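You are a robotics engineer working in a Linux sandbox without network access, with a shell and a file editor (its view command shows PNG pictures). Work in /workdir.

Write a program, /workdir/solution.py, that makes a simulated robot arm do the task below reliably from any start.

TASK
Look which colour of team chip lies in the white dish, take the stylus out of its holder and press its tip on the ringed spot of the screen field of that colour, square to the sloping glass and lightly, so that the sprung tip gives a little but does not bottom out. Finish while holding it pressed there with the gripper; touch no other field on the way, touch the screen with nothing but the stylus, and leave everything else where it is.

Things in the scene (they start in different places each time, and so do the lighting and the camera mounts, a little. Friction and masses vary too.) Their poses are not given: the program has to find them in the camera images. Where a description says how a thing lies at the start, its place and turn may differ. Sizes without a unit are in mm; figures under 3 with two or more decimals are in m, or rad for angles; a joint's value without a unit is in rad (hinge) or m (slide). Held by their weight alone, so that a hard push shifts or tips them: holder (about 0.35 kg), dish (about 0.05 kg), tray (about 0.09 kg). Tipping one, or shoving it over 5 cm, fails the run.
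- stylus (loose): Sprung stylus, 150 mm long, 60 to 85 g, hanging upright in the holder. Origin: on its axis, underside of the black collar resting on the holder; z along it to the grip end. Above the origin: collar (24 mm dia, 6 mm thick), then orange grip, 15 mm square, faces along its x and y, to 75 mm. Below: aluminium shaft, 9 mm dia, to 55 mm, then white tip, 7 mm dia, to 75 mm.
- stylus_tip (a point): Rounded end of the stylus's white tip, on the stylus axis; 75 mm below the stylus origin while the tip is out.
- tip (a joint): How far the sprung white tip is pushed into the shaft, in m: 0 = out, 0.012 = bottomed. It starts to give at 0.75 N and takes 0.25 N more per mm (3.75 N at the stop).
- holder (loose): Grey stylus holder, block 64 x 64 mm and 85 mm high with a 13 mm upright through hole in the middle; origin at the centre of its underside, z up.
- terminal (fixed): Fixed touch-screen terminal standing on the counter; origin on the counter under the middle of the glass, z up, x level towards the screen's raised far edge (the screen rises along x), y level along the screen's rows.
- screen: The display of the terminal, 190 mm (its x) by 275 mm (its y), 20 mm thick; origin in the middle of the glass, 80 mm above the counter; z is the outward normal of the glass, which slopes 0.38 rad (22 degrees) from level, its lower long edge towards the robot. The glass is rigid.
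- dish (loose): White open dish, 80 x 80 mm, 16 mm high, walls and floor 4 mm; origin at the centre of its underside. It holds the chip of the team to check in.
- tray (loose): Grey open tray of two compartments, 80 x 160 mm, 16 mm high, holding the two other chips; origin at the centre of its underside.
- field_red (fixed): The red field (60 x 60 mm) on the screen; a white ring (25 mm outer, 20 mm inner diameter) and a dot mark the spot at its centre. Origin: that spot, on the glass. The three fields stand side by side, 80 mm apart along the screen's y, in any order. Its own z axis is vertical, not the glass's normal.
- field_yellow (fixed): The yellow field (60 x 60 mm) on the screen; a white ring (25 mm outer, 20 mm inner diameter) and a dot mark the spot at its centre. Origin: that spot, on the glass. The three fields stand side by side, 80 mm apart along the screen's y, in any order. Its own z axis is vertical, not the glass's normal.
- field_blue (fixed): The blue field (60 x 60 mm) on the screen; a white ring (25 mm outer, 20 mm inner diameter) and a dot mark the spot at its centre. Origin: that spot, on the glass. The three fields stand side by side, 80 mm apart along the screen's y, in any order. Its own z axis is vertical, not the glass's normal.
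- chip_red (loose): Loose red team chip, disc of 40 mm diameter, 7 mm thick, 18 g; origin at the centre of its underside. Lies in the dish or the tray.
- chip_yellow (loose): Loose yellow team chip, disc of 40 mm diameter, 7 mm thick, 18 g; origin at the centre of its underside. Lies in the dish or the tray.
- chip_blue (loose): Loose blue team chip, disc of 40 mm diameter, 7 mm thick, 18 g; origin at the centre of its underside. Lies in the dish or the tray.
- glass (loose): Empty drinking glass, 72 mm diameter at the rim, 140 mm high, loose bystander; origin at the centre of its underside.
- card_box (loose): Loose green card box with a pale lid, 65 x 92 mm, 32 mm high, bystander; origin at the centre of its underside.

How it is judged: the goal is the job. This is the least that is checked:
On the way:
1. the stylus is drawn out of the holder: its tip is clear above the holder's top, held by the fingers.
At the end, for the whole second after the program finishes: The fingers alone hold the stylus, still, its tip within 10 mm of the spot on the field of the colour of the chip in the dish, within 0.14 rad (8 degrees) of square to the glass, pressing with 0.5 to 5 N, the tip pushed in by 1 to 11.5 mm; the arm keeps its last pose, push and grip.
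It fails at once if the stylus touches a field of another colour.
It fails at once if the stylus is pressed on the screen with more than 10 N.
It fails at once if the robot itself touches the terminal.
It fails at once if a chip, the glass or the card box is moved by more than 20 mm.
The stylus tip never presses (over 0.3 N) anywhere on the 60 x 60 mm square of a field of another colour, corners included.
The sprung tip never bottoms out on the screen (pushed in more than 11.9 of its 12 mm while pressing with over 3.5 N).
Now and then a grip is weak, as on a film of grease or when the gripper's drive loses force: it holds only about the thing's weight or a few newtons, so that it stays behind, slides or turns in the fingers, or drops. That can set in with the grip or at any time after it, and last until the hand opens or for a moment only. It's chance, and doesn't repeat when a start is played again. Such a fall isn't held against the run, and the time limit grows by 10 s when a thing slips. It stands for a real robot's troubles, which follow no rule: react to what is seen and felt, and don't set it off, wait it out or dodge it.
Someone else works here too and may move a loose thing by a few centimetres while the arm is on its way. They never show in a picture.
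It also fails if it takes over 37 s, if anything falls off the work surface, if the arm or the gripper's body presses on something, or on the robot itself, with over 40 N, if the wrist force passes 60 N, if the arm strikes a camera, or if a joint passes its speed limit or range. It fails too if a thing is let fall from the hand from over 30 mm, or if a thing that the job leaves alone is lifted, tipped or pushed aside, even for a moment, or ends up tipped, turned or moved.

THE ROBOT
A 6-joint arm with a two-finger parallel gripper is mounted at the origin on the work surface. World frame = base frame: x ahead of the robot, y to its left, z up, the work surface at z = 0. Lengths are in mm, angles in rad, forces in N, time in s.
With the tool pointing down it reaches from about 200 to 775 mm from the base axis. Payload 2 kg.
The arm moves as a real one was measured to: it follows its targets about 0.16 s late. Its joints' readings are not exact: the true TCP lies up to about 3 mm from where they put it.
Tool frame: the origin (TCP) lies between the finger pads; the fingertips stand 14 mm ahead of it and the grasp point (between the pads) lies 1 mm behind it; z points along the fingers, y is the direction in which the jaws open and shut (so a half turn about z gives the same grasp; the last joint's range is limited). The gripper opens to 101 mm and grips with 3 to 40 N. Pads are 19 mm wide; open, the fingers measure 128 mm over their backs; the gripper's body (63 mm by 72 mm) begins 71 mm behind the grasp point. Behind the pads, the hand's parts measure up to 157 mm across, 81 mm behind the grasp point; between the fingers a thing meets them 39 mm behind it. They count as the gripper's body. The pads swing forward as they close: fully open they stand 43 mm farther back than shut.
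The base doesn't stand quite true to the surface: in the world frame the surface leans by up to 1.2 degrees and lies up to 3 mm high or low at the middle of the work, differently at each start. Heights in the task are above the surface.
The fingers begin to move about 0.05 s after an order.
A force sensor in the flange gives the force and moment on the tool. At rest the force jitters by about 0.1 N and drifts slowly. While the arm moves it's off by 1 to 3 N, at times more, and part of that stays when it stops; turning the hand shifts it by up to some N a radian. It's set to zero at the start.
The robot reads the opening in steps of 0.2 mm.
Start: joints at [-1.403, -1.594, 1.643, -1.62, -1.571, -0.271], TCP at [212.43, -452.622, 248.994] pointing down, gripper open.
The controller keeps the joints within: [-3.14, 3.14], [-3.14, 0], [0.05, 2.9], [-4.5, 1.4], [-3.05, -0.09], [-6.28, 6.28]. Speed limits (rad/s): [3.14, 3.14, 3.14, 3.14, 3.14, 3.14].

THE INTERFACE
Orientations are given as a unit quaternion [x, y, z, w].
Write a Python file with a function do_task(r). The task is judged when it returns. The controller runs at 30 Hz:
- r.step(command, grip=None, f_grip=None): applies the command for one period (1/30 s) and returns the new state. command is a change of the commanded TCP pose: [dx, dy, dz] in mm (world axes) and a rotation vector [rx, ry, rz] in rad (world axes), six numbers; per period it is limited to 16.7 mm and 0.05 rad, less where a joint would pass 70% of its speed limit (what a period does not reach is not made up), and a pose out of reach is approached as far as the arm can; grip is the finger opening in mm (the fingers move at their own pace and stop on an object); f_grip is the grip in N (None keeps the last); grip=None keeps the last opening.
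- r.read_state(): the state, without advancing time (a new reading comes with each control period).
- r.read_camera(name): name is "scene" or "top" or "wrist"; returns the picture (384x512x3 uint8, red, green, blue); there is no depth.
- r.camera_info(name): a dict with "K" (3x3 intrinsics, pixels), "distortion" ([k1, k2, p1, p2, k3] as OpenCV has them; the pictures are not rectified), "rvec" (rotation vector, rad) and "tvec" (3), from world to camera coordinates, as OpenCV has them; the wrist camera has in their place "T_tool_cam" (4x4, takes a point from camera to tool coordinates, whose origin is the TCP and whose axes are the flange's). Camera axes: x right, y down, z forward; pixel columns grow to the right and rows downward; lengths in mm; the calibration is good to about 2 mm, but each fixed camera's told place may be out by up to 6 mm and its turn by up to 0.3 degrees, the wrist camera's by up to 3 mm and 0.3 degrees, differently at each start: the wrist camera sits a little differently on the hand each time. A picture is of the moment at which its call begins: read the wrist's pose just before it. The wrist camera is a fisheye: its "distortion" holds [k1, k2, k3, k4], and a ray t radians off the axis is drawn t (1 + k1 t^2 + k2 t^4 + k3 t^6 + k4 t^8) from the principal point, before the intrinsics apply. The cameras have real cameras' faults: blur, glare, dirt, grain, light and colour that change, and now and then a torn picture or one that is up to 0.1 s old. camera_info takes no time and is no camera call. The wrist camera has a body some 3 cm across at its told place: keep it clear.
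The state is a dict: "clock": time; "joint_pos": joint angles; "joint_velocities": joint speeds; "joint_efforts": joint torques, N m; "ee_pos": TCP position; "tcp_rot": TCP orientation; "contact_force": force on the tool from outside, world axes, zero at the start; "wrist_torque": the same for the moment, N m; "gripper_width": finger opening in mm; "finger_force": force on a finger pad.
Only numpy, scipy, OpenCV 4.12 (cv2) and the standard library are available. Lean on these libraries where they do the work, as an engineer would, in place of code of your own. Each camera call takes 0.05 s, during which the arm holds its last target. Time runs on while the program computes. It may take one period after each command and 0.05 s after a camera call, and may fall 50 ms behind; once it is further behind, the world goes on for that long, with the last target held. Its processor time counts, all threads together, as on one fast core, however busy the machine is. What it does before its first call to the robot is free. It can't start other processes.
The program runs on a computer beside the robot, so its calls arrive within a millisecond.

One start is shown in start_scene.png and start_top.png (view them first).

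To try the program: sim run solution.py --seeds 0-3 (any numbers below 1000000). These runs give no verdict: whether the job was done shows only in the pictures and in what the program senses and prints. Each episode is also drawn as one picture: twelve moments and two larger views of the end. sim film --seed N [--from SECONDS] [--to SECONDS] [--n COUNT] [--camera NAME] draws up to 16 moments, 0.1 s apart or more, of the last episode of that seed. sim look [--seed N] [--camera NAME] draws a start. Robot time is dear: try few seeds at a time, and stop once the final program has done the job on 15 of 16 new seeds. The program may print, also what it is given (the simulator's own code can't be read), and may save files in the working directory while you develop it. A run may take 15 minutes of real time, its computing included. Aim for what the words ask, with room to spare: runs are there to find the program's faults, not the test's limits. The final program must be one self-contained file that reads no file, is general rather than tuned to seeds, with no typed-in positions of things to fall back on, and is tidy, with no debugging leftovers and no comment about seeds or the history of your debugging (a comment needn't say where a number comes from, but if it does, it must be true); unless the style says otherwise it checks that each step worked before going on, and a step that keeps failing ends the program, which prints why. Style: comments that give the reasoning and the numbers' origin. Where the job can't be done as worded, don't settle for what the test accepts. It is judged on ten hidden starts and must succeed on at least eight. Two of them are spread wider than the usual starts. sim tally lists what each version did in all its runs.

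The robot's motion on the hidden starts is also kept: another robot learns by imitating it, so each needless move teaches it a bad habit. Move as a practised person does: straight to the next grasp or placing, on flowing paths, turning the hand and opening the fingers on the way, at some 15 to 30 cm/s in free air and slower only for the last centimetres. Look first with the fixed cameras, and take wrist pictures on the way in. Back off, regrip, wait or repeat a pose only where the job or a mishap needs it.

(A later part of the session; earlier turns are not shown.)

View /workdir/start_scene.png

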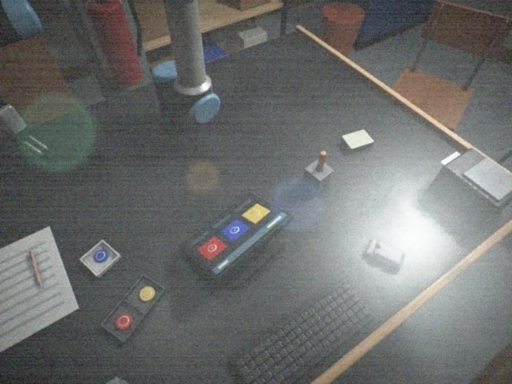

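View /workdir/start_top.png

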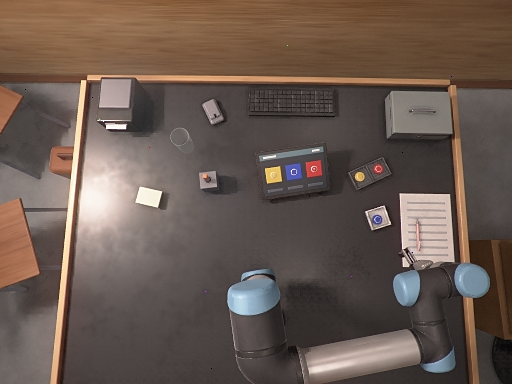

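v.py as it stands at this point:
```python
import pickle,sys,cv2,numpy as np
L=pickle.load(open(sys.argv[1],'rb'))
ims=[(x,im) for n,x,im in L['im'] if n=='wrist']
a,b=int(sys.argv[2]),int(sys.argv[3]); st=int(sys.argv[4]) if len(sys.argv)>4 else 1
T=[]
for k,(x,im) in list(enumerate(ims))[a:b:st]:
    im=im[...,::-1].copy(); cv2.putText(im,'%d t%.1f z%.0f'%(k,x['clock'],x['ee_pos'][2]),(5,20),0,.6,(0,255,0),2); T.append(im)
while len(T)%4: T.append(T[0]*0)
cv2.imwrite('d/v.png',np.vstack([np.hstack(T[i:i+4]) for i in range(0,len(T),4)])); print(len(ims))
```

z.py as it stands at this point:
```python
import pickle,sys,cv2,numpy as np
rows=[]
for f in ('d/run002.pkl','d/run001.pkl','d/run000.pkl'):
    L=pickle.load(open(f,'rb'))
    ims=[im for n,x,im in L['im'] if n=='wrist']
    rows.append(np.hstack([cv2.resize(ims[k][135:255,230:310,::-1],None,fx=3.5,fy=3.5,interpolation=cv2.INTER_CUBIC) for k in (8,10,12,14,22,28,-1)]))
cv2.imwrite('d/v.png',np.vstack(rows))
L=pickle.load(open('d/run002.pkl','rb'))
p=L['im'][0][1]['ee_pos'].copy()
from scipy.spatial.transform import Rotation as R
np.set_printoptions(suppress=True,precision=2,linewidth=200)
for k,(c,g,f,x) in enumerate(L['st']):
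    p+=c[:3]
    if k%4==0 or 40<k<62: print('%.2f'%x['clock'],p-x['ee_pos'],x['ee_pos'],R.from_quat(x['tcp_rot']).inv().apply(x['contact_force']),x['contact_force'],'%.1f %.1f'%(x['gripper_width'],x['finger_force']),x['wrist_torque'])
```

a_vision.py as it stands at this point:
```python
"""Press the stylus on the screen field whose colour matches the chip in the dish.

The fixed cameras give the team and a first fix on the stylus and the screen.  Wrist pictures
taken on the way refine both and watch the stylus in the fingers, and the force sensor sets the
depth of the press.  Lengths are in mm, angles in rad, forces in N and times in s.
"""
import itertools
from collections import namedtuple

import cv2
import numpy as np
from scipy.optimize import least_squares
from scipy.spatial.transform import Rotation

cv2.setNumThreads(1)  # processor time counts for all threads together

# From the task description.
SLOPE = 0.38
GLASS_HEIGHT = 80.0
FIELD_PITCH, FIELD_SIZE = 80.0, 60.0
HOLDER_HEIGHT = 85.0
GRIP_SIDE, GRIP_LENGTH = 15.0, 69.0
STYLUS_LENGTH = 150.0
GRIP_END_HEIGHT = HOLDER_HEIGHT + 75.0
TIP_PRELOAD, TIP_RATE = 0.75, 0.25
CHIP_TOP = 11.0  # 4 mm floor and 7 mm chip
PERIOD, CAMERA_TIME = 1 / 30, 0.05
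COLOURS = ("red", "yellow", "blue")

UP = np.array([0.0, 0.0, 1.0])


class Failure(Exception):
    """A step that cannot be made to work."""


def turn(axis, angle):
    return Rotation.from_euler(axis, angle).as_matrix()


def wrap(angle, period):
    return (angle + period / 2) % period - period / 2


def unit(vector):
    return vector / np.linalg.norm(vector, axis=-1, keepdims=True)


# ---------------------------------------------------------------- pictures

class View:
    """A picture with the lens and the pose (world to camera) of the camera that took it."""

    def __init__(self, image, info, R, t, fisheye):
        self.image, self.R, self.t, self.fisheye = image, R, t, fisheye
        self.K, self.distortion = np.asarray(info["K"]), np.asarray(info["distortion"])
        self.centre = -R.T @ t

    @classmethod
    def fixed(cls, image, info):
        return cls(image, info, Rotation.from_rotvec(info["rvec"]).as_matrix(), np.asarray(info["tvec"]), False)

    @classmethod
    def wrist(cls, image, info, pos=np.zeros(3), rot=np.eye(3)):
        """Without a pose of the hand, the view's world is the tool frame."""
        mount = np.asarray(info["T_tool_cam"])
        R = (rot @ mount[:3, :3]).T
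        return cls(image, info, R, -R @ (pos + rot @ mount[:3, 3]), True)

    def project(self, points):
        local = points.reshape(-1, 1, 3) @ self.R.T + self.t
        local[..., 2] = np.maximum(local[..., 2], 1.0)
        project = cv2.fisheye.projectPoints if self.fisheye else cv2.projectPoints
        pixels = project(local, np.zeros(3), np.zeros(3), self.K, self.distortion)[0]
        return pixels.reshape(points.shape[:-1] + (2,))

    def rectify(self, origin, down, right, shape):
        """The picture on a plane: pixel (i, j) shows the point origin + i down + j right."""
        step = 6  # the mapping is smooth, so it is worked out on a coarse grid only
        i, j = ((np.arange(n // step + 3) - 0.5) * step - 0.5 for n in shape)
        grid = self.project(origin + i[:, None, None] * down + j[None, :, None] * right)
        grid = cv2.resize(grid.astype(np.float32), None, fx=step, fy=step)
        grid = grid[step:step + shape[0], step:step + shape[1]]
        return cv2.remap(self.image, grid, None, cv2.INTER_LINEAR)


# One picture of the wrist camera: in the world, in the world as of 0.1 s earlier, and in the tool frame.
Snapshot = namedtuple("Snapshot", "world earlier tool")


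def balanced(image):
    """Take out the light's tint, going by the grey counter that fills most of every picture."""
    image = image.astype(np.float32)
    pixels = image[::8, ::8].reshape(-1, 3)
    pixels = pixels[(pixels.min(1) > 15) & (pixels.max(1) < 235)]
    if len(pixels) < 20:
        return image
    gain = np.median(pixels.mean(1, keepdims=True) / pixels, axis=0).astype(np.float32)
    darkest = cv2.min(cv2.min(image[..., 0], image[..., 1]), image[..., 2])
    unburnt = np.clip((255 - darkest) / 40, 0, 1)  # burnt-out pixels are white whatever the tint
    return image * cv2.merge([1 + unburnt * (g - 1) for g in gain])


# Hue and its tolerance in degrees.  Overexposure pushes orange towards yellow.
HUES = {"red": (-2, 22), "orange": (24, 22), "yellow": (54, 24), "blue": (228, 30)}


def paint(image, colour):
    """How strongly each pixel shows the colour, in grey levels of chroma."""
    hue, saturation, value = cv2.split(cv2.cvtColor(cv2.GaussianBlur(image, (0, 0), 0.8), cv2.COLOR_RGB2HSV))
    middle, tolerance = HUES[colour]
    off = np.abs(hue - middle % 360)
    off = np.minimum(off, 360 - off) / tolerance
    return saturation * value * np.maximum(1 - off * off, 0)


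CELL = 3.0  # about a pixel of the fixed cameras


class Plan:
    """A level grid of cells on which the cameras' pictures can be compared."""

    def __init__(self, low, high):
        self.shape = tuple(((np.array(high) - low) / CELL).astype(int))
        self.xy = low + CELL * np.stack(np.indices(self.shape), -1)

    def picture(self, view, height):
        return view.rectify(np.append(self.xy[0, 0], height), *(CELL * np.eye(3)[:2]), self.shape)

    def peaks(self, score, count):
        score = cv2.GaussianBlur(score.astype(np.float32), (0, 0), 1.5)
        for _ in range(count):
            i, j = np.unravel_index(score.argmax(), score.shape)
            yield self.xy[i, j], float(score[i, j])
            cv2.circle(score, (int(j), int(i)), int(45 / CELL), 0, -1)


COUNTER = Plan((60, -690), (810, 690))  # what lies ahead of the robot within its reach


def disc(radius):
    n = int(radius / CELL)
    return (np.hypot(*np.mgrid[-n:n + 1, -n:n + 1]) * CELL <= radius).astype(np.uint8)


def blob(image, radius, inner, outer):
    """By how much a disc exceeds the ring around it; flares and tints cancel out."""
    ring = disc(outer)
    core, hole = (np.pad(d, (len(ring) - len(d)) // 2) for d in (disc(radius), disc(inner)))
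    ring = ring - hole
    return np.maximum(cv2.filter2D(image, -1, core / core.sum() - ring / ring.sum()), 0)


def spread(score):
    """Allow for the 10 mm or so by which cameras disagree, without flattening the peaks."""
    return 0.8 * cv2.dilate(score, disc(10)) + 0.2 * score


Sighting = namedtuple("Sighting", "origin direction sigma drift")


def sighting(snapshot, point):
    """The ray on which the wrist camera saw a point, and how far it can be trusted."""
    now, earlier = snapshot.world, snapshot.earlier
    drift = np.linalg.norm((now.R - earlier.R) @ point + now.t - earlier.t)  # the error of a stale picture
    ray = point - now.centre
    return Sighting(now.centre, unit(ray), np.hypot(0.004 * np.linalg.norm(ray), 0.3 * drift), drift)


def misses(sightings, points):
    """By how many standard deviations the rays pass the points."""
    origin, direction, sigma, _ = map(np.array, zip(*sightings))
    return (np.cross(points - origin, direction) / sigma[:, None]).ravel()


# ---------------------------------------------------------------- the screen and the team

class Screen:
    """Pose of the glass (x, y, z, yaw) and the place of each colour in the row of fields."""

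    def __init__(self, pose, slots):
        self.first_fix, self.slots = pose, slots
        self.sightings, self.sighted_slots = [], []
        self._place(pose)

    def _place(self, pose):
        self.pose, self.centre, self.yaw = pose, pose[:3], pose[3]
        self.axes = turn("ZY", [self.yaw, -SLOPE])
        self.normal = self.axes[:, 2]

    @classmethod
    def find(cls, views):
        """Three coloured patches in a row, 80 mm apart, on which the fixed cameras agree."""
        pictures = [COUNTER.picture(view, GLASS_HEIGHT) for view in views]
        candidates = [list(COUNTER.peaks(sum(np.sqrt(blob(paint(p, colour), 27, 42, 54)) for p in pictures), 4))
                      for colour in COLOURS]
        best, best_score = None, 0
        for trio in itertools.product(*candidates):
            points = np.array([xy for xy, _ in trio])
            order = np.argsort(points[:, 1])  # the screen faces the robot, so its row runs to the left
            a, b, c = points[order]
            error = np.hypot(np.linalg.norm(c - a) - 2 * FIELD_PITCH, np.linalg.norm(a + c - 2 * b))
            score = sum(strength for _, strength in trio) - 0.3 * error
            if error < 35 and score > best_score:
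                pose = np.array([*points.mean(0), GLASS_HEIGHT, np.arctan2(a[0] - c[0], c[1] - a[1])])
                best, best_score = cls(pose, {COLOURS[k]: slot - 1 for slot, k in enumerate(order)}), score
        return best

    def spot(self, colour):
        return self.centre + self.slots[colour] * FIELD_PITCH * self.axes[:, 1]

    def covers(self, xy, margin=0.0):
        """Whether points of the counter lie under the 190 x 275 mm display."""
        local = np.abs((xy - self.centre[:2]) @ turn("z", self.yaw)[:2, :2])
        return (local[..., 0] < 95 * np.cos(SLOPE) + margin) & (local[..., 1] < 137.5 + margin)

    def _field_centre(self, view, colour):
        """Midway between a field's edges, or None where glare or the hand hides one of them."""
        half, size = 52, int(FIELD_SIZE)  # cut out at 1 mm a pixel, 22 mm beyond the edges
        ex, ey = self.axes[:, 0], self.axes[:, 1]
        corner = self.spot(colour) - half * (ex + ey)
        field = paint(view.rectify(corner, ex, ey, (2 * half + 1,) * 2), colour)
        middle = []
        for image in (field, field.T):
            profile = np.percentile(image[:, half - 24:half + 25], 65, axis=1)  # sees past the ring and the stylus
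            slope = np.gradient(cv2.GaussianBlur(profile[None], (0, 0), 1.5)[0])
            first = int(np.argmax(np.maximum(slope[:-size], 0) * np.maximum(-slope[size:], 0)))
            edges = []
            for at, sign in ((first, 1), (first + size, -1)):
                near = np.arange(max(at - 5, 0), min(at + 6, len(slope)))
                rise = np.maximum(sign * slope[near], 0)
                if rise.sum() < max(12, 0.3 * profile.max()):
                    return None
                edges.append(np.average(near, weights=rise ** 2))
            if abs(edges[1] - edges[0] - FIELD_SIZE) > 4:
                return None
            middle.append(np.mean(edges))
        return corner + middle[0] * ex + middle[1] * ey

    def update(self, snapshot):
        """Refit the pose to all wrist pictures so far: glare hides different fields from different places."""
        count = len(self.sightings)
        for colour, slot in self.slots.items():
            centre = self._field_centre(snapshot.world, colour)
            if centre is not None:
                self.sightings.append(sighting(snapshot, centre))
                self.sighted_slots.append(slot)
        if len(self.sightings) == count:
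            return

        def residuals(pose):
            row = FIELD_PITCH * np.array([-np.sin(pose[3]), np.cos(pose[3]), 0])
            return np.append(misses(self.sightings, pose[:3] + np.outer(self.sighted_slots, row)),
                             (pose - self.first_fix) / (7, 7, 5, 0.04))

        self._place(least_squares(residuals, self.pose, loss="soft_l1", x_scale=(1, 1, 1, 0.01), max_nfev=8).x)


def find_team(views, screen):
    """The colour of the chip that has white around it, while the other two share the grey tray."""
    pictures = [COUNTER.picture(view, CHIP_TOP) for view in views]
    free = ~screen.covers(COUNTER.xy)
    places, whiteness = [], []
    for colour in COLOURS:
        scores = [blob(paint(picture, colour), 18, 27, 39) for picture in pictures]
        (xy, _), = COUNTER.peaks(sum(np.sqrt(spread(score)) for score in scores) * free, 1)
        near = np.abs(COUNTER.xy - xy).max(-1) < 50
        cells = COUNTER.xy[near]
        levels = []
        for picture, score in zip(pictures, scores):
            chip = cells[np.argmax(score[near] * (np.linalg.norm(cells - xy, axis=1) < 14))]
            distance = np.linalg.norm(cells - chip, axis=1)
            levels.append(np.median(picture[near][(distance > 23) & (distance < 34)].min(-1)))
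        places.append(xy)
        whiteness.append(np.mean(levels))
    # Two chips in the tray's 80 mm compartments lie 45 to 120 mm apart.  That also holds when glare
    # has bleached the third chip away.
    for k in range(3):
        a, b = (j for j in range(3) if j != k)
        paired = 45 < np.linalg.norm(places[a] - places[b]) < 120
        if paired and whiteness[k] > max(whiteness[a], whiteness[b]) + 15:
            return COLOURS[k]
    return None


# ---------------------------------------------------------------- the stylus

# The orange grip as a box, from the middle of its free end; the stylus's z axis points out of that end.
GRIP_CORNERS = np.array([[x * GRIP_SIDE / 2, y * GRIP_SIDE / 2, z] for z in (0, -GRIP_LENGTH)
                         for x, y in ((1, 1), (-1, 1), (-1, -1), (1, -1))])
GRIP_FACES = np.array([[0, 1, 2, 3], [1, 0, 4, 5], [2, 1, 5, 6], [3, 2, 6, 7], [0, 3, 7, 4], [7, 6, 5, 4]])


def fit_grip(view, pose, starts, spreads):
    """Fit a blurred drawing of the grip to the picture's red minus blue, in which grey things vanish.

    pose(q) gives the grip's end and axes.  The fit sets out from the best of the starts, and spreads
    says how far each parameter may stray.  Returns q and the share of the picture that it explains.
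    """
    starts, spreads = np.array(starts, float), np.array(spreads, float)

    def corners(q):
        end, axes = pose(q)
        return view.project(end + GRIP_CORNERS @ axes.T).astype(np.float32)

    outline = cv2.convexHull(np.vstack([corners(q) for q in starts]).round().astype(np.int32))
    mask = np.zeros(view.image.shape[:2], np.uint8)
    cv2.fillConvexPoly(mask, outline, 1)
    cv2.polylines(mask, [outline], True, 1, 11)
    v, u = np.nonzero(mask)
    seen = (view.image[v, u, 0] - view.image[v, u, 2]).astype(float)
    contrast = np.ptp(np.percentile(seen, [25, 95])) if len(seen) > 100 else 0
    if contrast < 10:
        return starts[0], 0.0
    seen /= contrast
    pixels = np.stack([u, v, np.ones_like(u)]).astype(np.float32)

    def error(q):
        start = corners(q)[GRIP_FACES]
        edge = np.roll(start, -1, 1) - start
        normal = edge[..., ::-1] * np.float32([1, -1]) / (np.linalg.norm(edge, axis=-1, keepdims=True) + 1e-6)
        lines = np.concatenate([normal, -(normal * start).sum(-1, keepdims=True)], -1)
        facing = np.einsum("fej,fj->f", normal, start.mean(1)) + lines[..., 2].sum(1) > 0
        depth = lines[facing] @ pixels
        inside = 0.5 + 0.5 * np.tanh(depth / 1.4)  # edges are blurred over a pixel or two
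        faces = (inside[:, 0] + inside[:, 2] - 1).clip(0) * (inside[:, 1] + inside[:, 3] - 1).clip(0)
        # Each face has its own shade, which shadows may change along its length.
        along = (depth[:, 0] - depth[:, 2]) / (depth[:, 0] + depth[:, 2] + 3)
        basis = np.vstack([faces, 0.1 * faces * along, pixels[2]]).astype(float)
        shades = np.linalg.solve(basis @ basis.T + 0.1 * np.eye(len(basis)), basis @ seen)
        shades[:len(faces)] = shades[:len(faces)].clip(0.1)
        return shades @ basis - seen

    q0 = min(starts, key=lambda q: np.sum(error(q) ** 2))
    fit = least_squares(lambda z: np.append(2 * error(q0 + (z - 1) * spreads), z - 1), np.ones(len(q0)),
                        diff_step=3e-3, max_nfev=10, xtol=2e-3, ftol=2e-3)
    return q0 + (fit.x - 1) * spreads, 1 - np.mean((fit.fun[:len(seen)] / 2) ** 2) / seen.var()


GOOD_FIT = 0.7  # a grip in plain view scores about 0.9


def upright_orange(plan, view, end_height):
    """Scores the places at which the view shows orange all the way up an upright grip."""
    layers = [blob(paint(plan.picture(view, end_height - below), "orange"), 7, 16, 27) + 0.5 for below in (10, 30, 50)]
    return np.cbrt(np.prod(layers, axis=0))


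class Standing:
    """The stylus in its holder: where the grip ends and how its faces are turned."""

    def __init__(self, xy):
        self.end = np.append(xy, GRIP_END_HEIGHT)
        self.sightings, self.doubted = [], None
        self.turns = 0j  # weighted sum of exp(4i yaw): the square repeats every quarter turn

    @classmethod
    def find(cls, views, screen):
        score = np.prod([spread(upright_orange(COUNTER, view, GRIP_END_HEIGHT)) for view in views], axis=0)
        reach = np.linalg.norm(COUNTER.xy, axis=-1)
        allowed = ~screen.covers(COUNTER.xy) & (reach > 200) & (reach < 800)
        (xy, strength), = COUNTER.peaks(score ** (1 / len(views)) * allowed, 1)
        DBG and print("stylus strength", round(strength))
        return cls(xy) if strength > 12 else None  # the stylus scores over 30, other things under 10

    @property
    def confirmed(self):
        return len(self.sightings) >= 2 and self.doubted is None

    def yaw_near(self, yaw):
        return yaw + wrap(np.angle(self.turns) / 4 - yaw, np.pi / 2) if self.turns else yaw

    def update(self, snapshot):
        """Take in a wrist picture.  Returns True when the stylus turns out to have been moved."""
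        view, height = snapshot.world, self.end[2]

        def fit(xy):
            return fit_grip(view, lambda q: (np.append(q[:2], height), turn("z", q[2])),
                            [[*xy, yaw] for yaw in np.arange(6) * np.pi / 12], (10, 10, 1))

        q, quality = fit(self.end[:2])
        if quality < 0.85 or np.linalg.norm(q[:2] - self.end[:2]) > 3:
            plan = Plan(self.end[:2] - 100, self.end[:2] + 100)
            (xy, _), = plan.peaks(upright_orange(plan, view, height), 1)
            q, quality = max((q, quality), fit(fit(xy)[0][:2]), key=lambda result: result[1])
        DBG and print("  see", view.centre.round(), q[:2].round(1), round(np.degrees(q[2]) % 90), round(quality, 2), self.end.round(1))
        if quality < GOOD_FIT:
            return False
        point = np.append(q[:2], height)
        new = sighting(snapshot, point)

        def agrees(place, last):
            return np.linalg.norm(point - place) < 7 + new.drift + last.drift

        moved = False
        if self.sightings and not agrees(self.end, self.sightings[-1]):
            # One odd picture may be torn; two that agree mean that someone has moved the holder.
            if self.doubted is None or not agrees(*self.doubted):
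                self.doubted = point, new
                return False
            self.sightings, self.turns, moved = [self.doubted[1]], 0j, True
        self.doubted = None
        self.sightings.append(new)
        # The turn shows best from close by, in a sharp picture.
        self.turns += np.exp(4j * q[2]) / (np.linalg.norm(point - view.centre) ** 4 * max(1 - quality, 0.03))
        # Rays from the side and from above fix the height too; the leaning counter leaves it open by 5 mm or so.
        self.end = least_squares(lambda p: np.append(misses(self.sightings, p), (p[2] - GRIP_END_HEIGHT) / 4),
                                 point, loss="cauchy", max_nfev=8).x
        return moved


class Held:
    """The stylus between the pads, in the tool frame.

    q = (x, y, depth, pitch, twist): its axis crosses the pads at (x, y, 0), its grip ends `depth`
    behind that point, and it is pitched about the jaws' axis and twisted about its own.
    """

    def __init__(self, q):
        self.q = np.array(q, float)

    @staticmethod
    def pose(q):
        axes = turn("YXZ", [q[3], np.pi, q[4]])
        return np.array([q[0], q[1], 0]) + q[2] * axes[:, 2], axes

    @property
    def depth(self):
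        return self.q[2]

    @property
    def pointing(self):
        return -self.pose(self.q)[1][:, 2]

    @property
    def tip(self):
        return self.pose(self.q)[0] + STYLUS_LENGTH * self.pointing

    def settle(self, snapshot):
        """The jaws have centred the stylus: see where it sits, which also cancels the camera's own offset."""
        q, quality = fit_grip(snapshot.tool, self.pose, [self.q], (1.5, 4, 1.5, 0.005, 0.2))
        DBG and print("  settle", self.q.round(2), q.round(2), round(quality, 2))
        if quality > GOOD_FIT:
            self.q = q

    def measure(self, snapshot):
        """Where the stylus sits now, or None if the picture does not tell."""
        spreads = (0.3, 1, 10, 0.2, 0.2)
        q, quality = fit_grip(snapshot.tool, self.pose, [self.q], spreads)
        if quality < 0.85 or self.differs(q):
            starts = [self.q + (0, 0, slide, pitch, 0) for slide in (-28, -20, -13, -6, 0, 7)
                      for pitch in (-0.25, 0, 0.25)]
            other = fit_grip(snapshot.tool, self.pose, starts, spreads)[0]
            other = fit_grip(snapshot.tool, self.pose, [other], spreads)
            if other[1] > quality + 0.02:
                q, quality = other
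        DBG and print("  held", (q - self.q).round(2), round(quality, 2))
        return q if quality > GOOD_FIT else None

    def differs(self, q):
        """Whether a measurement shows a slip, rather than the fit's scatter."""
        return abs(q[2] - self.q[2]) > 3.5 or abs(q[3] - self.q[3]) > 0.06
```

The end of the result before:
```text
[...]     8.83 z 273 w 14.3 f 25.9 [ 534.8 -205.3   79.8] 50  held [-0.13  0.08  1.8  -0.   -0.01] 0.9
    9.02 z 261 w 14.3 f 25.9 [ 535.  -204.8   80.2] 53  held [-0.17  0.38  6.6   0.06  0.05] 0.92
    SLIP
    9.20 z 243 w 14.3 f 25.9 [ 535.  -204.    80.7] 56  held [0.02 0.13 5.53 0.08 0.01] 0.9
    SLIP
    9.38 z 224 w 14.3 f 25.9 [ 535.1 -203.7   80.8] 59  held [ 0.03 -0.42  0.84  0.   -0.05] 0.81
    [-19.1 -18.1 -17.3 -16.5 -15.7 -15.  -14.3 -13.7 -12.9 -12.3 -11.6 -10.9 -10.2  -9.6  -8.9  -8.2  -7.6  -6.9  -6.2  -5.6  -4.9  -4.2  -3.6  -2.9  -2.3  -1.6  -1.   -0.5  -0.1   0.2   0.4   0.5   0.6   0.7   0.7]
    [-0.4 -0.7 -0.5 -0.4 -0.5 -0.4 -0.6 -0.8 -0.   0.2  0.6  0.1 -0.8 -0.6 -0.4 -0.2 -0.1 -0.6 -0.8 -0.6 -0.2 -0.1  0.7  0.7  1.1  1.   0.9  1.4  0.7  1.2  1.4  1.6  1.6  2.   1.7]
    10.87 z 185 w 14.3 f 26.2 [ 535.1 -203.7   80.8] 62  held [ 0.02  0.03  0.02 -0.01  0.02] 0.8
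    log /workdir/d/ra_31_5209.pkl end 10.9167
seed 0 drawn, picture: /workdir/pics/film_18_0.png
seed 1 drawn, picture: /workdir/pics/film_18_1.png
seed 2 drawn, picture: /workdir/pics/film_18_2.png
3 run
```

```bash
cd /workdir; cat > z.py <<'E'
import pickle,sys,cv2,numpy as np
rows=[]
for f in sys.argv[1:]:
    L=pickle.load(open(f,'rb'))
    ims=[im for n,x,im in L['im'] if n=='wrist']
    rows.append(np.hstack([cv2.resize(ims[k][115:255,220:320,::-1],None,fx=2.5,fy=2.5,interpolation=cv2.INTER_CUBIC) for k in (8,11,14,17,-8,-4,-2,-1)]))
cv2.imwrite('d/z.png',np.vstack(rows))
E
python3 z.py d/ra_1053_5180.pkl d/ra_3288_5143.pkl d/ra_31_5209.pkl; python3 v.py d/ra_1053_5180.pkl 18 42 3
```

View /workdir/d/z.png

View /workdir/d/v.png

```text
40
```

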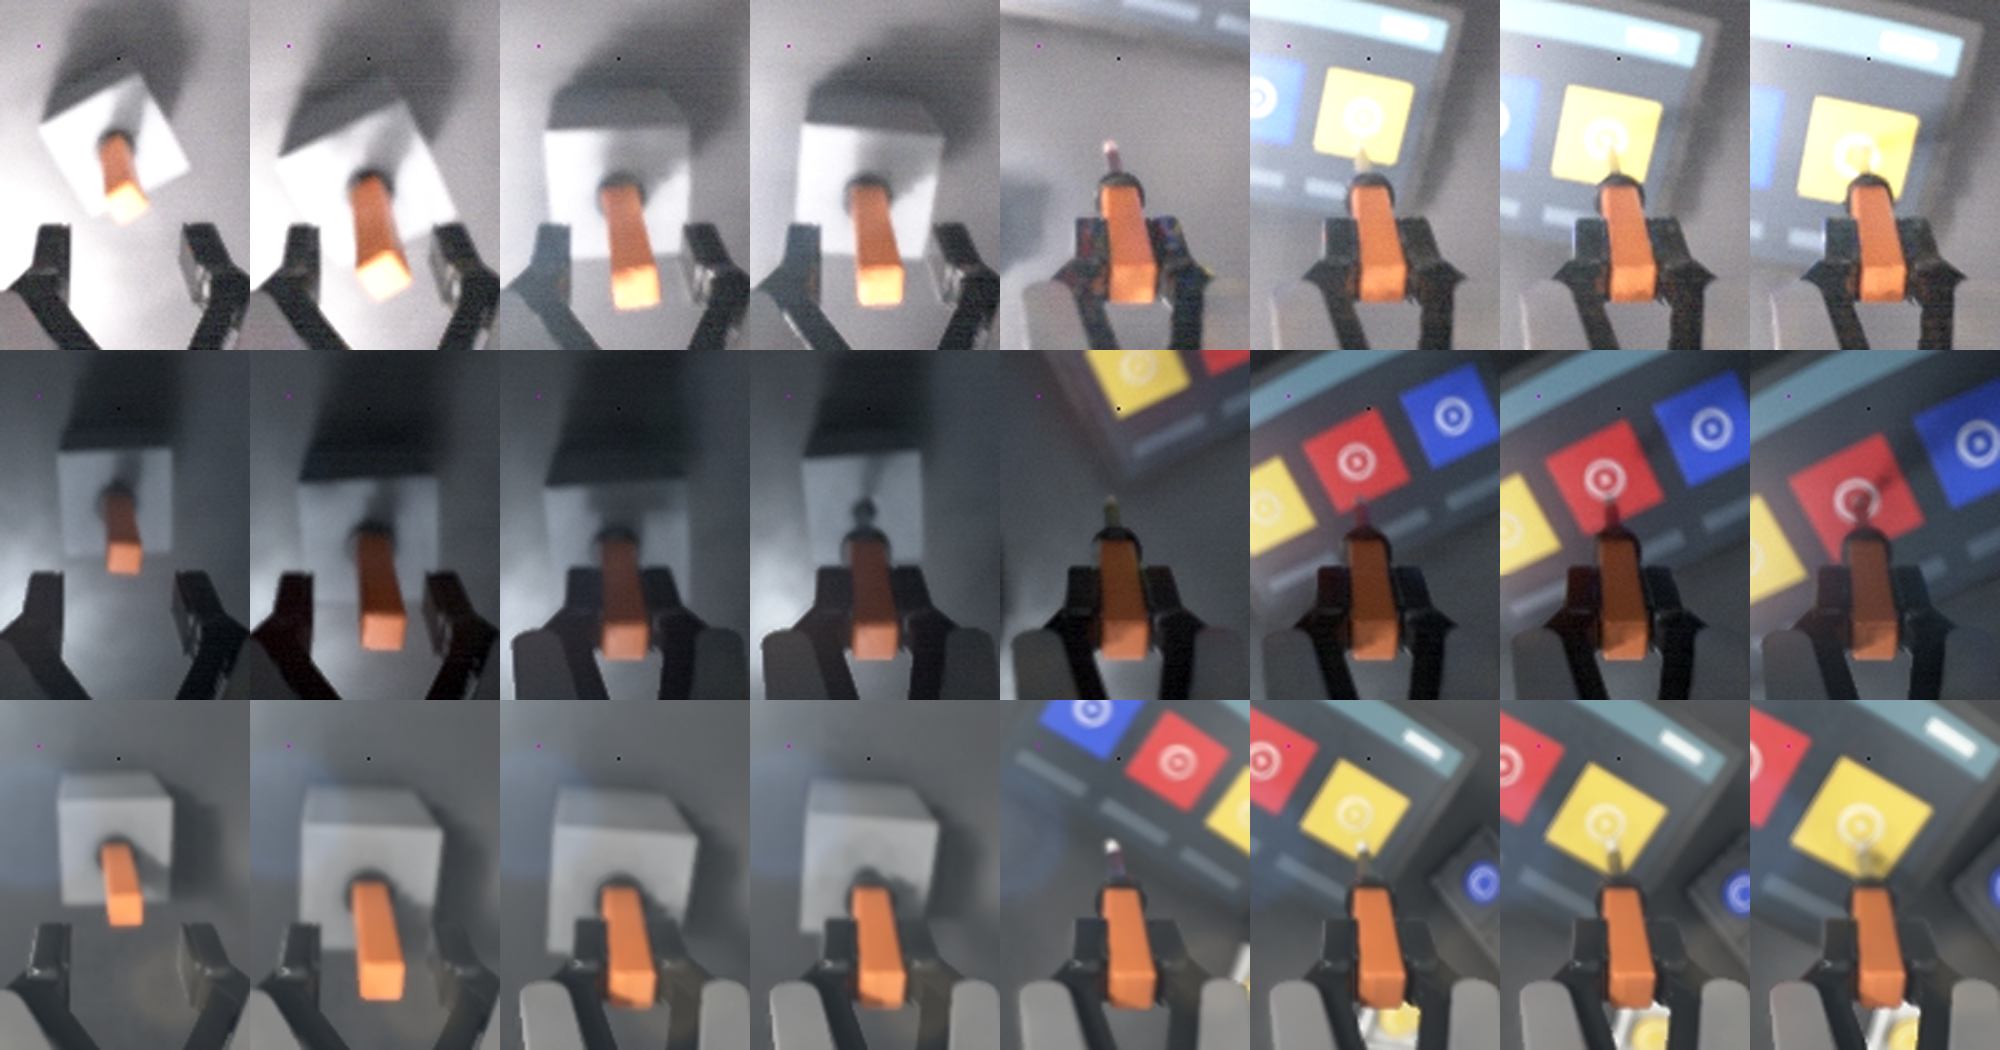

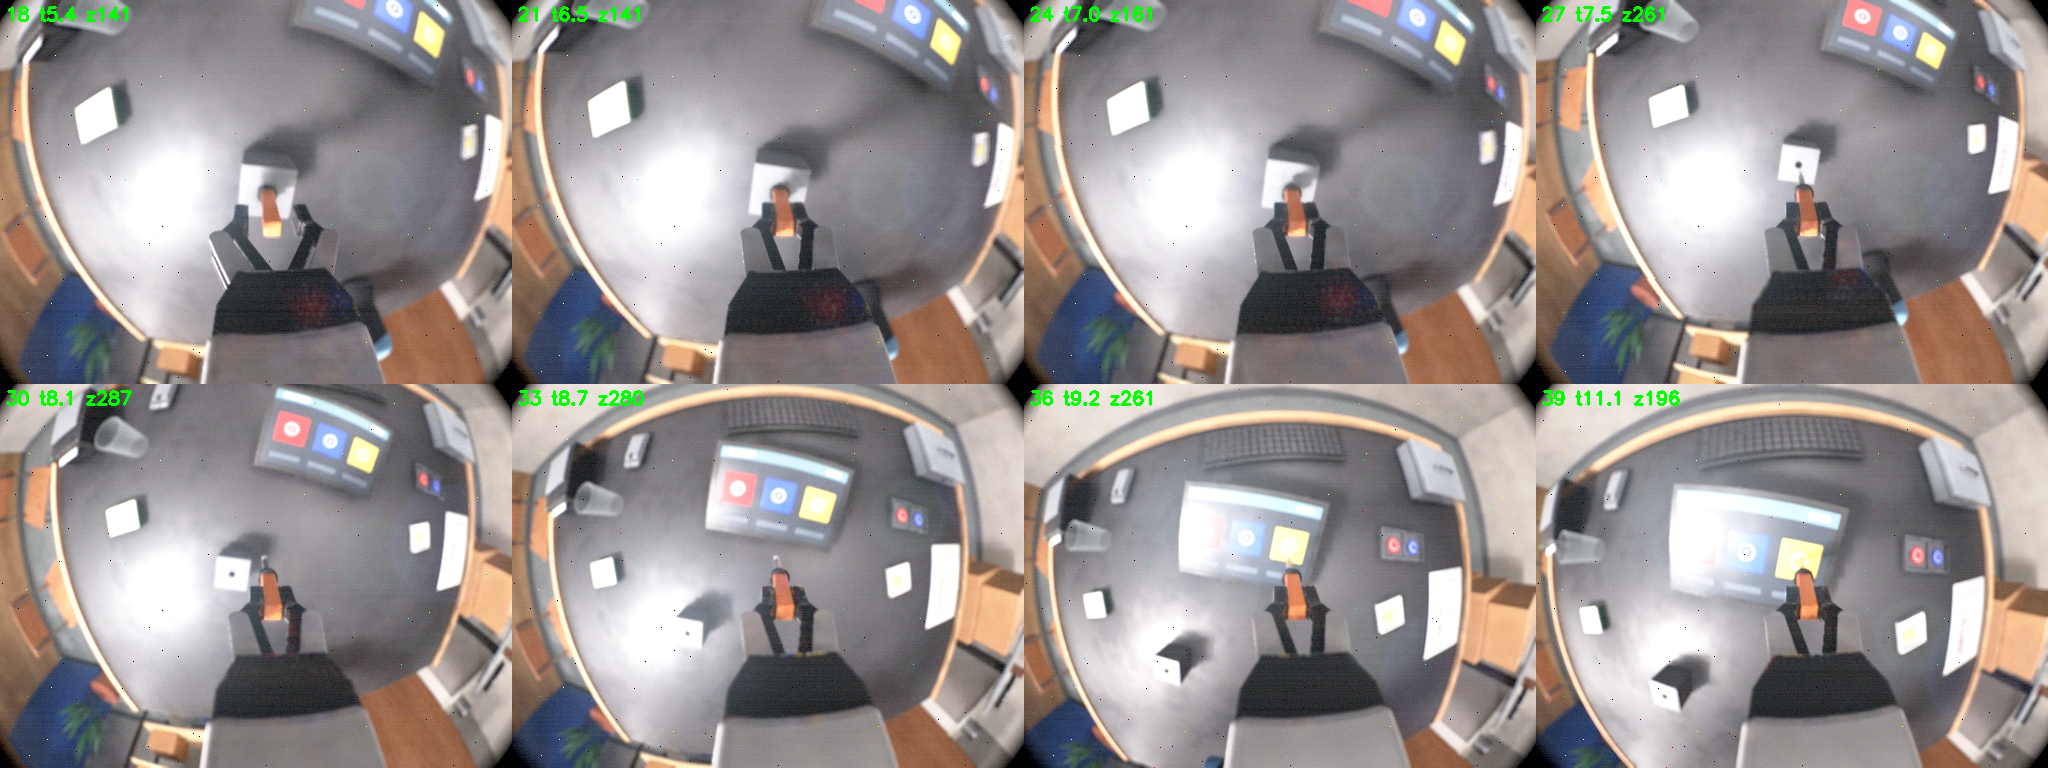

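```bash
cd /workdir; cat > rp.py <<'E'
import pickle,time,sys,glob,os
os.environ['OMP_NUM_THREADS']='1'
exec(open('a_vision.py').read()+open('b_motion.py').read()+open('c_task.py').read())
DBG=0
np.set_printoptions(suppress=True,precision=1,linewidth=220)
def load(f):
    L=pickle.load(open(f,'rb')); I=L['info']
    V=[View.fixed(balanced(np.mean([im for n,x,im in L['im'] if n==c][:2],0)),I[c]) for c in('top','scene')]
    S=[]; sts=[x[3] for x in L['st']]
    for n,x,im in L['im']:
        if n!='wrist': continue
        im=balanced(im); e=min(sts,key=lambda s:abs(x['clock']-.1-s['clock']))
        S.append((x,Snapshot(View.wrist(im,I['wrist'],*Arm.pose_in(x)),View.wrist(im,I['wrist'],*Arm.pose_in(e)),View.wrist(im,I['wrist']))))
    return L,V,S
E
cat > t3.py <<'E'
from rp import *
def topyaw(view,end):
    n=15; p=view.rectify(end-[n,n,0],np.array([1.,0,0]),np.array([0,1.,0]),(2*n+1,)*2)
    p=np.sqrt(p.clip(0)+10)
    g=cv2.Sobel(p,-1,0,1)+1j*cv2.Sobel(p,-1,1,0)
    i,j=np.mgrid[-n:n+1,-n:n+1]; z=(i+1j*j)[...,None]
    across=np.abs((z*np.conj(g)).real)/(abs(g)+1e-6); along=np.abs((z*np.conj(g)).imag)/(abs(g)+1e-6)
    w=np.exp(-((across-7.5)/2.5)**2)*np.exp(-(along/5.5)**4)*abs(g)**1.5
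    s=(w*np.exp(4j*np.angle(g))).sum()/w.sum()
    return np.degrees(np.angle(s)/4)%90,abs(s)
for f in ['d/run002.pkl','d/run001.pkl','d/run000.pkl']+sorted(glob.glob('d/ra_*')):
    L,V,S=load(f); sc=Screen.find(V); st=Standing.find(V,sc); print(f)
    a=[]
    for x,s in S:
        if x['gripper_width']<35: break
        if np.linalg.norm(x['ee_pos'][:2]-st.end[:2])>260: continue
        st.update(s)
        xy=st.end[:2]
        for _ in range(2):
            q,g=fit_grip(s.world,lambda q:(np.append(q[:2],st.end[2]),turn('z',q[2])),[[*xy,y] for y in np.arange(6)*np.pi/12],(10,10,1)); xy=q[:2]
        a.append([np.degrees(q[2])%90,*topyaw(s.world,np.append(xy,st.end[2]))])
    print(np.array(a).T*[[1],[1],[100]])
L,V,S=load('d/ra_1053_5180.pkl'); sc=Screen.find(V); ex,ey=sc.axes.T[:2]
rows=[]
for k in (20,28,32,36):
    p=S[k][1].world.rectify(sc.centre-52*ex-140*ey,ex,ey,(105,281))
    rows.append(np.hstack([p[...,::-1],cv2.merge([paint(p,c) for c in COLOURS[::-1]])*2]))
cv2.imwrite('d/z.png',cv2.resize(np.vstack(rows),None,fx=2,fy=2))
E
python3 t3.py
```

View /workdir/d/z.png

```text
d/run002.pkl
[[16.8 65.1 89.5 65.3 64.7 70.6 72.  72.3 72.8 64.7 64.1]
 [89.5 80.8 78.5 81.8 82.  80.  84.2 84.7 84.1 81.3 81.7]
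 [29.1 44.3 77.4 64.4 61.1 27.8 30.8 57.1 56.6 61.4 58.4]]
d/run001.pkl
[[81.3 79.4 73.1 73.6 73.7 74.1 74.4 74.  73.3 74.8 74.4]
 [76.6 78.8 75.6 74.7 75.  75.4 75.7 77.1 76.4 76.1 75.5]
 [32.6 48.4 56.6 57.7 60.  57.  61.8 71.1 73.4 66.4 65.2]]
d/run000.pkl
[[13.  11.4 13.6 15.2 15.2 17.8 17.5 19.4 19.3 20.7 20.8]
 [10.7 15.  15.9 14.9 13.6 17.9 17.3 14.9 14.2 14.  13.8]
 [44.6 67.7 55.9 45.5 46.7 53.1 53.6 55.5 58.  58.5 56.3]]
d/ra_1053_5180.pkl
[[25.4 30.8 29.3 27.2 37.  77.1 71.6 74.8 70.2 69.7 77.1 82.3 85.6 85.4 82.6 87.  87.1 88.  89.2 89.4]
 [89.1  3.3 88.4 80.4 76.9 77.5 76.4 80.7 80.4 81.1 84.3 82.3 83.4 84.4 84.1 84.8 85.9 85.8 85.8 85.8]
 [43.2 49.3 37.7 46.2 51.5 57.6 55.9 67.3 70.9 75.1 75.  71.  65.  61.  66.  66.7 67.8 66.9 64.  65.5]]
d/ra_31_5209.pkl
[[ 9.4 11.1 13.7  8.7 12.1 14.  15.  16.9 17.6 17.5 18.  18.  18.5]
 [13.3 13.4 13.8 14.8 14.7 13.7 12.9 14.3 13.4 15.  14.2 14.  14.4]
 [34.5 48.9 61.5 64.4 56.1 51.5 62.  69.9 71.8 74.3 72.2 74.9 71.1]]
d/ra_3288_5143.pkl
[[83.1 85.5 79.4 76.5 74.3 77.1 77.7 77.5 77.9 76.8 77.5 77. ]
 [77.6 78.  75.8 73.6 73.8 74.7 75.4 75.  76.5 74.6 75.5 76. ]
 [39.8 45.5 57.4 57.1 66.  67.8 70.1 69.6 70.1 68.1 68.4 69.3]]
[ WARN:0@3.547] global loadsave.cpp:1063 imwrite_ Unsupported depth image for selected encoder is fallbacked to CV_8U.
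```

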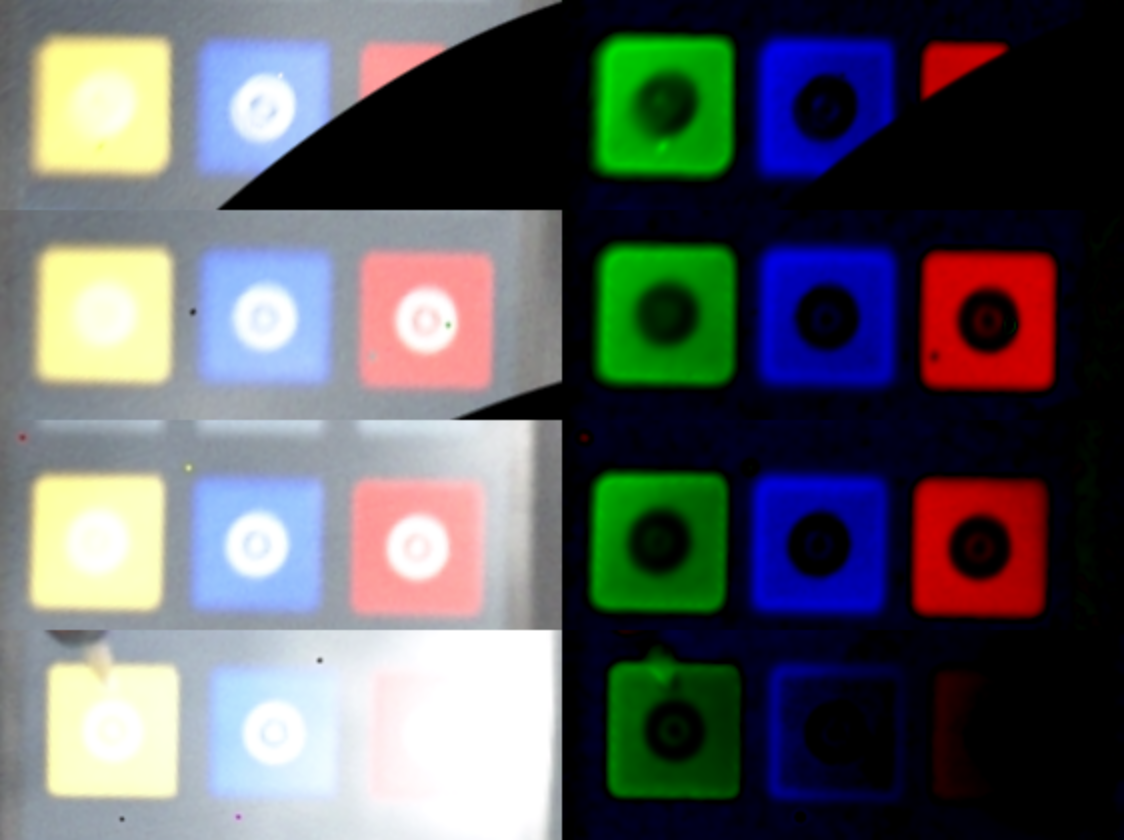

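```bash
cd /workdir; cat > ed.py <<'E'
def sub(f,a,b,end=None):
    s=open(f).read(); assert s.count(a)==1,(s.count(a),a)
    i=s.index(a); j=s.index(end,i) if end else i+len(a)
    open(f,'w').write(s[:i]+b+s[j:])
E
cat > e1.py <<'E'
from ed import sub
A='a_vision.py'
sub(A,'Sighting = namedtuple','''Sighting = namedtuple("Sighting", "point weights drift")


def sighting(snapshot, point):
    """The ray on which the wrist camera saw a point: `weights` turns a miss into standard deviations.

    Pictures are up to 0.1 s old, most of them much less.  That shifts the ray along the hand's motion
    by a part of `drift`, but not across it.
    """
    now, earlier = snapshot.world, snapshot.earlier
    drift = earlier.R.T @ (now.R @ point + now.t - earlier.t) - point
    ray = point - now.centre
    across = np.linalg.svd(ray[None])[2][1:]
    sigma = 0.004 * np.linalg.norm(ray) + 0.04 * np.linalg.norm(drift)
    covariance = sigma ** 2 * np.eye(2) + 0.3 ** 2 * np.outer(across @ drift, across @ drift)
    return Sighting(point + 0.15 * drift, np.linalg.solve(np.linalg.cholesky(covariance), across),
                    np.linalg.norm(drift))


def misses(sightings, points):
    """By how many standard deviations the rays pass the points."""
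    seen, weights, _ = map(np.array, zip(*sightings))
    return np.einsum("nij,nj->ni", weights, points - seen).ravel()


''','# ---------------------------------------------------------------- the screen')
sub(A,'''        half, size = 52, int(FIELD_SIZE)  # cut out at 1 mm a pixel, 22 mm beyond the edges
''','''        half = 54  # cut out at 1 mm a pixel, 24 mm beyond the edges
        size = int(FIELD_SIZE) + 3  # bloom makes a bright field look up to 10 mm wider
''')
sub(A,'''max(at - 5, 0), min(at + 6,''','''max(at - 7, 0), min(at + 8,''')
sub(A,'abs(edges[1] - edges[0] - FIELD_SIZE) > 4','abs(edges[1] - edges[0] - size) > 7')
sub(A,'''        ex, ey = self.axes[:, 0], self.axes[:, 1]
''','''        ex, ey = self.axes[:, 0], self.axes[:, 1]
        pixel = view.project(self.spot(colour))
        if not np.all((pixel > 25) & (pixel < np.array(view.image.shape[1::-1]) - 25)):
            return None
''')
sub(A,'def fit_grip(view, pose, starts, spreads):','def fit_grip(view, pose, starts, spreads, orange_only=False):')
sub(A,'''    says how far each parameter may stray.  Returns''','''    says how far each parameter may stray.  orange_only also blanks red and yellow things behind the grip.
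    Returns''')
sub(A,'''    contrast = np.ptp(np.percentile(seen, [25, 95])) if len(seen) > 100 else 0
''','''    if len(seen) < 100:
        return starts[0], 0.0
    if orange_only:
        hue = wrap(cv2.cvtColor(view.image[v, u][None], cv2.COLOR_RGB2HSV)[0, :, 0], 360)
        seen *= np.interp(hue, (2, 10, 38, 46), (0, 1, 1, 0))
    contrast = np.ptp(np.percentile(seen, [25, 95]))
''')
sub(A,'def upright_orange(','''def end_face_turn(view, end):
    """exp(4i yaw) of an upright grip from the edges of its end face; the clearer they are, the longer it is."""
    n = int(GRIP_SIDE)
    face = np.sqrt(view.rectify(end - (n, n, 0), *np.eye(3)[:2], (2 * n + 1,) * 2).clip(0) + 10)
    gradient = cv2.Sobel(face, -1, 0, 1) + 1j * cv2.Sobel(face, -1, 1, 0)
    i, j = np.mgrid[-n:n + 1, -n:n + 1]
    place = (i + 1j * j)[..., None] * np.exp(-1j * np.angle(gradient))
    # An edge counts if it lies where a side of the square would, given its direction.
    weight = np.exp(-((abs(place.real) - GRIP_SIDE / 2) / 2.5) ** 2 - (place.imag / 5.5) ** 4) * abs(gradient) ** 1.5
    return np.sum(weight * np.exp(4j * np.angle(gradient))) / (weight.sum() + 1e-9)


def upright_orange(''')
sub(A,'''        # The turn shows best from close by, in a sharp picture.
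''','''        self.turns += end_face_turn(view, point) / np.linalg.norm(point - view.centre) ** 4  # close views tell most
''','        # Rays from')
sub(A,'''        self.q = np.array(q, float)
''','''        self.q = self.gripped = np.array(q, float)
        self.bias, self.doubted = np.zeros(5), None
''')
sub(A,'    def settle(','''    def _fit(self, snapshot, starts, spreads=(0.3, 1, 10, 0.2, 0.2)):
        return fit_grip(snapshot.tool, self.pose, starts, spreads, orange_only=True)

    def settle(self, snapshot):
        """The jaws have centred the stylus: see where it sits, which also cancels the camera's own offset."""
        q, quality = self._fit(snapshot, [self.q], (1.5, 4, 0.7, 0.005, 0.2))
        DBG and print("  settle", self.q.round(2), q.round(2), round(quality, 2))
        if quality > GOOD_FIT:
            self.q = self.gripped = q
            self.bias = self._fit(snapshot, [q])[0] - q  # what the fit reads into a stylus that has not slipped

    @staticmethod
    def _differ(a, b):
        """By more than the fit's scatter, which stays under 2 mm and 0.03 rad."""
        return abs(a[2] - b[2]) > 3.5 or abs(a[3] - b[3]) > 0.05

    def update(self, snapshot):
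        """Take in a wrist picture.  Returns True when a second picture in a row shows that it has slipped."""
        q, quality = self._fit(snapshot, [self.q + self.bias])
        if quality < 0.85 or self._differ(q - self.bias, self.q):
            starts = [q + (0, 0, slide, pitch, 0) for slide in (-24, -16, -8, 0, 8) for pitch in (-0.25, 0, 0.25)]
            other = self._fit(snapshot, [self._fit(snapshot, starts)[0]])
            if other[1] > quality + 0.02:
                q, quality = other
        q = q - self.bias
        DBG and print("  held", (q - self.gripped).round(2), round(quality, 2))
        if quality < GOOD_FIT:
            return False
        if not self._differ(q, self.q):
            self.doubted = None
            if self.q is not self.gripped:  # after a slip, the pictures are all there is to go by
                self.q = (self.q + q) / 2
            return False
        if self.doubted is None:
            self.doubted = q
            return False
        self.q = q if self._differ(q, self.gripped) else self.gripped
        self.doubted = None
        return True
@@''','    def differs')
s=open(A).read(); open(A,'w').write(s[:s.index('@@')])
E
python3 e1.py; cat > t4.py <<'E'
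from rp import *
for f in sys.argv[1:]:
    L,V,S=load(f); sc=Screen.find(V); st=Standing.find(V,sc); print(f,sc.pose,st.end)
    h=None; H=[]; E=[]; P=[]; lag=[]
    for x,s in S:
        if x['gripper_width']>25:
            if np.linalg.norm(x['ee_pos'][:2]-st.end[:2])<260 and h is None: st.update(s); E.append([*st.end,np.degrees(st.yaw_near(0))])
            continue
        if h is None:
            p,R=Arm.pose_in(x); e=R.T@(st.end-p); h=Held([e[0],0,-e[2],0,0]); h.settle(s); print(e,h.q,h.bias*[1,1,1,100,100])
        q,g=h._fit(s,[h.q+h.bias]); q=q-h.bias-h.q; H.append([q[2],q[3]*100,g*100])
        sc.update(s); P.append(sc.pose*[1,1,1,100])
        for c in COLOURS[:1]:
            m=sc._field_centre(s.world,c)
            if m is not None: lag.append((s,c,m))
    print(np.array(E).T); print(np.array(H).T.round().astype(int)); print(np.array(P).T[:,::2],len(sc.sightings))
    o=[]
    for s,c,m in lag:
        d=s.earlier.R.T@(s.world.R@m+s.world.t-s.earlier.t)-m; u=unit(m-s.world.centre); d-=u*(u@d)
        if np.linalg.norm(d)>8: o.append((sc.spot(c)-m)@d/(d@d)*100)
    print('lag ms',np.round(o))
E
python3 t4.py d/ra_*
```

```text
d/ra_1053_5180.pkl [632.  -19.   80.   -0.3] [378. 198. 160.]
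[ -0.3   0.  -26.4] [ 0.3  0.2 25.7 -0.  -0. ] [ 0.1  0.   0.2 -3.2  1.6]
[[374.6 374.4 374.3 374.4 374.2 374.3 374.3 374.2 374.3 374.5 374.9 375.9 376.3 376.3 376.2 376.2 376.1 376.  376.  375.9]
 [198.3 196.9 199.6 201.2 199.9 197.2 196.4 196.1 196.2 196.1 195.7 194.7 194.4 194.3 194.4 194.4 194.5 194.5 194.5 194.6]
 [160.  160.1 159.8 159.4 160.  161.  161.3 161.7 162.1 163.  164.5 167.5 168.2 168.2 167.9 167.8 167.7 167.5 167.4 167.2]
 [ -1.    1.9   0.6  -3.9  -7.4  -9.3 -10.5 -10.1  -9.9  -9.6  -8.4  -8.3  -7.9  -7.6  -7.4  -7.1  -6.8  -6.6  -6.4  -6.2]]
[[ 0  0  0  0  0 -3 -6 -4  0 -1 -1 -1 -1 -2 -2 -2 -2 -2 -2]
 [ 0  0  0  0  0 -3 -5 -3  0  0  0  0 -1  0  0  0 -1  0  0]
 [85 84 85 84 82 84 85 84 86 96 96 94 93 97 98 98 98 97 96]]
[[629.  628.9 628.7 628.5 628.5 628.1 628.5 629.3 628.7 628.8]
 [-24.3 -24.5 -24.2 -23.4 -23.1 -22.4 -22.6 -23.4 -22.6 -22.6]
 [ 82.3  82.4  82.5  83.   83.2  83.8  83.7  83.   83.7  83.6]
 [-29.  -29.  -29.  -29.2 -29.3 -29.4 -29.6 -30.  -29.8 -29.6]] 34
lag ms [19. 13. 11. 44.  9. 76.]
d/ra_31_5209.pkl [ 563.  -120.    80.    -0.2] [405. 300. 160.]
[ -0.5   0.2 -26.8] [-0.3 -0.  25.9 -0.   0. ] [-0.1 -0.  -0.4 -2.6 -0.6]
[[399.7 399.7 399.4 399.2 399.  398.9 398.7 398.5 398.5 398.3 398.5 398.5 398.5]
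 [301.4 296.4 294.2 296.7 294.3 293.1 293.2 293.7 293.9 294.1 294.2 294.3 294.3]
 [160.  160.2 160.4 160.3 161.1 162.  162.3 162.1 162.2 161.4 162.3 162.6 162.5]
 [ 13.3  13.3  13.6  14.2  14.3  14.2  13.9  14.   13.8  14.2  14.2  14.1  14.2]]
[[ 0  0  0  0  0  0  0  0  0  0  0  0  0  0  0  1  1  1  1  2  1  0  0]
 [ 0  0  0  0  0  1  0  0  0  0  0  0  0  0  1  1  1  1  2  2  2  1  0]
 [97 96 97 97 97 97 97 97 97 97 97 97 98 98 98 98 98 97 97 96 96 97 97]]
[[ 553.5  553.6  553.9  554.   553.6  553.8  553.5  553.6  553.4  553.7  554.2  554.8]
 [-124.5 -128.2 -129.4 -130.  -127.2 -128.  -125.2 -124.9 -123.  -123.4 -124.3 -124.9]
 [  81.    79.8   79.1   78.7   80.    79.6   81.    81.2   82.3   82.2   81.7   81.1]
 [ -24.9  -25.2  -25.3  -25.3  -25.1  -25.1  -25.   -25.   -24.8  -24.9  -25.1  -25.3]] 69
lag ms [-5. 32.  1. 40. 10.  7. 40. 19.  2.  2.  2. 36.  2.  3.  4. 20.]
d/ra_3288_5143.pkl [573.    0.   80.    0.3] [342. 300. 160.]
[  0.1   0.2 -27.8] [-0.2 -2.4 27.4 -0.  -0. ] [-0.1  0.  -0.3  0.1 -0.4]
[[349.1 348.8 348.4 348.  347.6 347.5 347.5 347.4 347.4 347.5 347.6 347.5]
 [290.3 289.9 289.9 289.8 291.9 291.1 290.8 291.2 291.4 291.5 291.5 291.6]
 [160.  160.1 160.4 160.8 160.1 160.8 161.2 161.1 161.2 161.5 162.  161.8]
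 [-12.4 -12.1 -13.4 -14.7 -15.2 -15.2 -15.1 -15.1 -14.6 -14.8 -14.7 -14.6]]
[[ 0  0  0  0  0 -1  0  0  1  0  1  1  1  1  0  1  0  0  0  1]
 [ 0  0 -1  1  0  4  0  1 -2 -1 -2 -2 -3 -2 -1 -2 -1 -1 -1 -3]
 [96 96 96 96 97 97 97 97 97 97 98 98 98 96 96 96 97 96 96 94]]
[[573.  573.  570.8 570.9 571.  572.4 571.4 570.7 570.6 570.9]
 [  0.    0.   -4.9  -5.5  -5.8  -8.3  -6.   -4.6  -4.4  -4.7]
 [ 80.   80.   80.8  80.3  80.   78.3  80.6  82.1  82.3  81.9]
 [ 26.3  26.3  26.3  26.1  26.2  26.   26.1  26.2  26.2  26.2]] 49
lag ms [17. 14. 11. 14. 13. 12. 82. 81.  7.  6.  5.  4.  6.]
```

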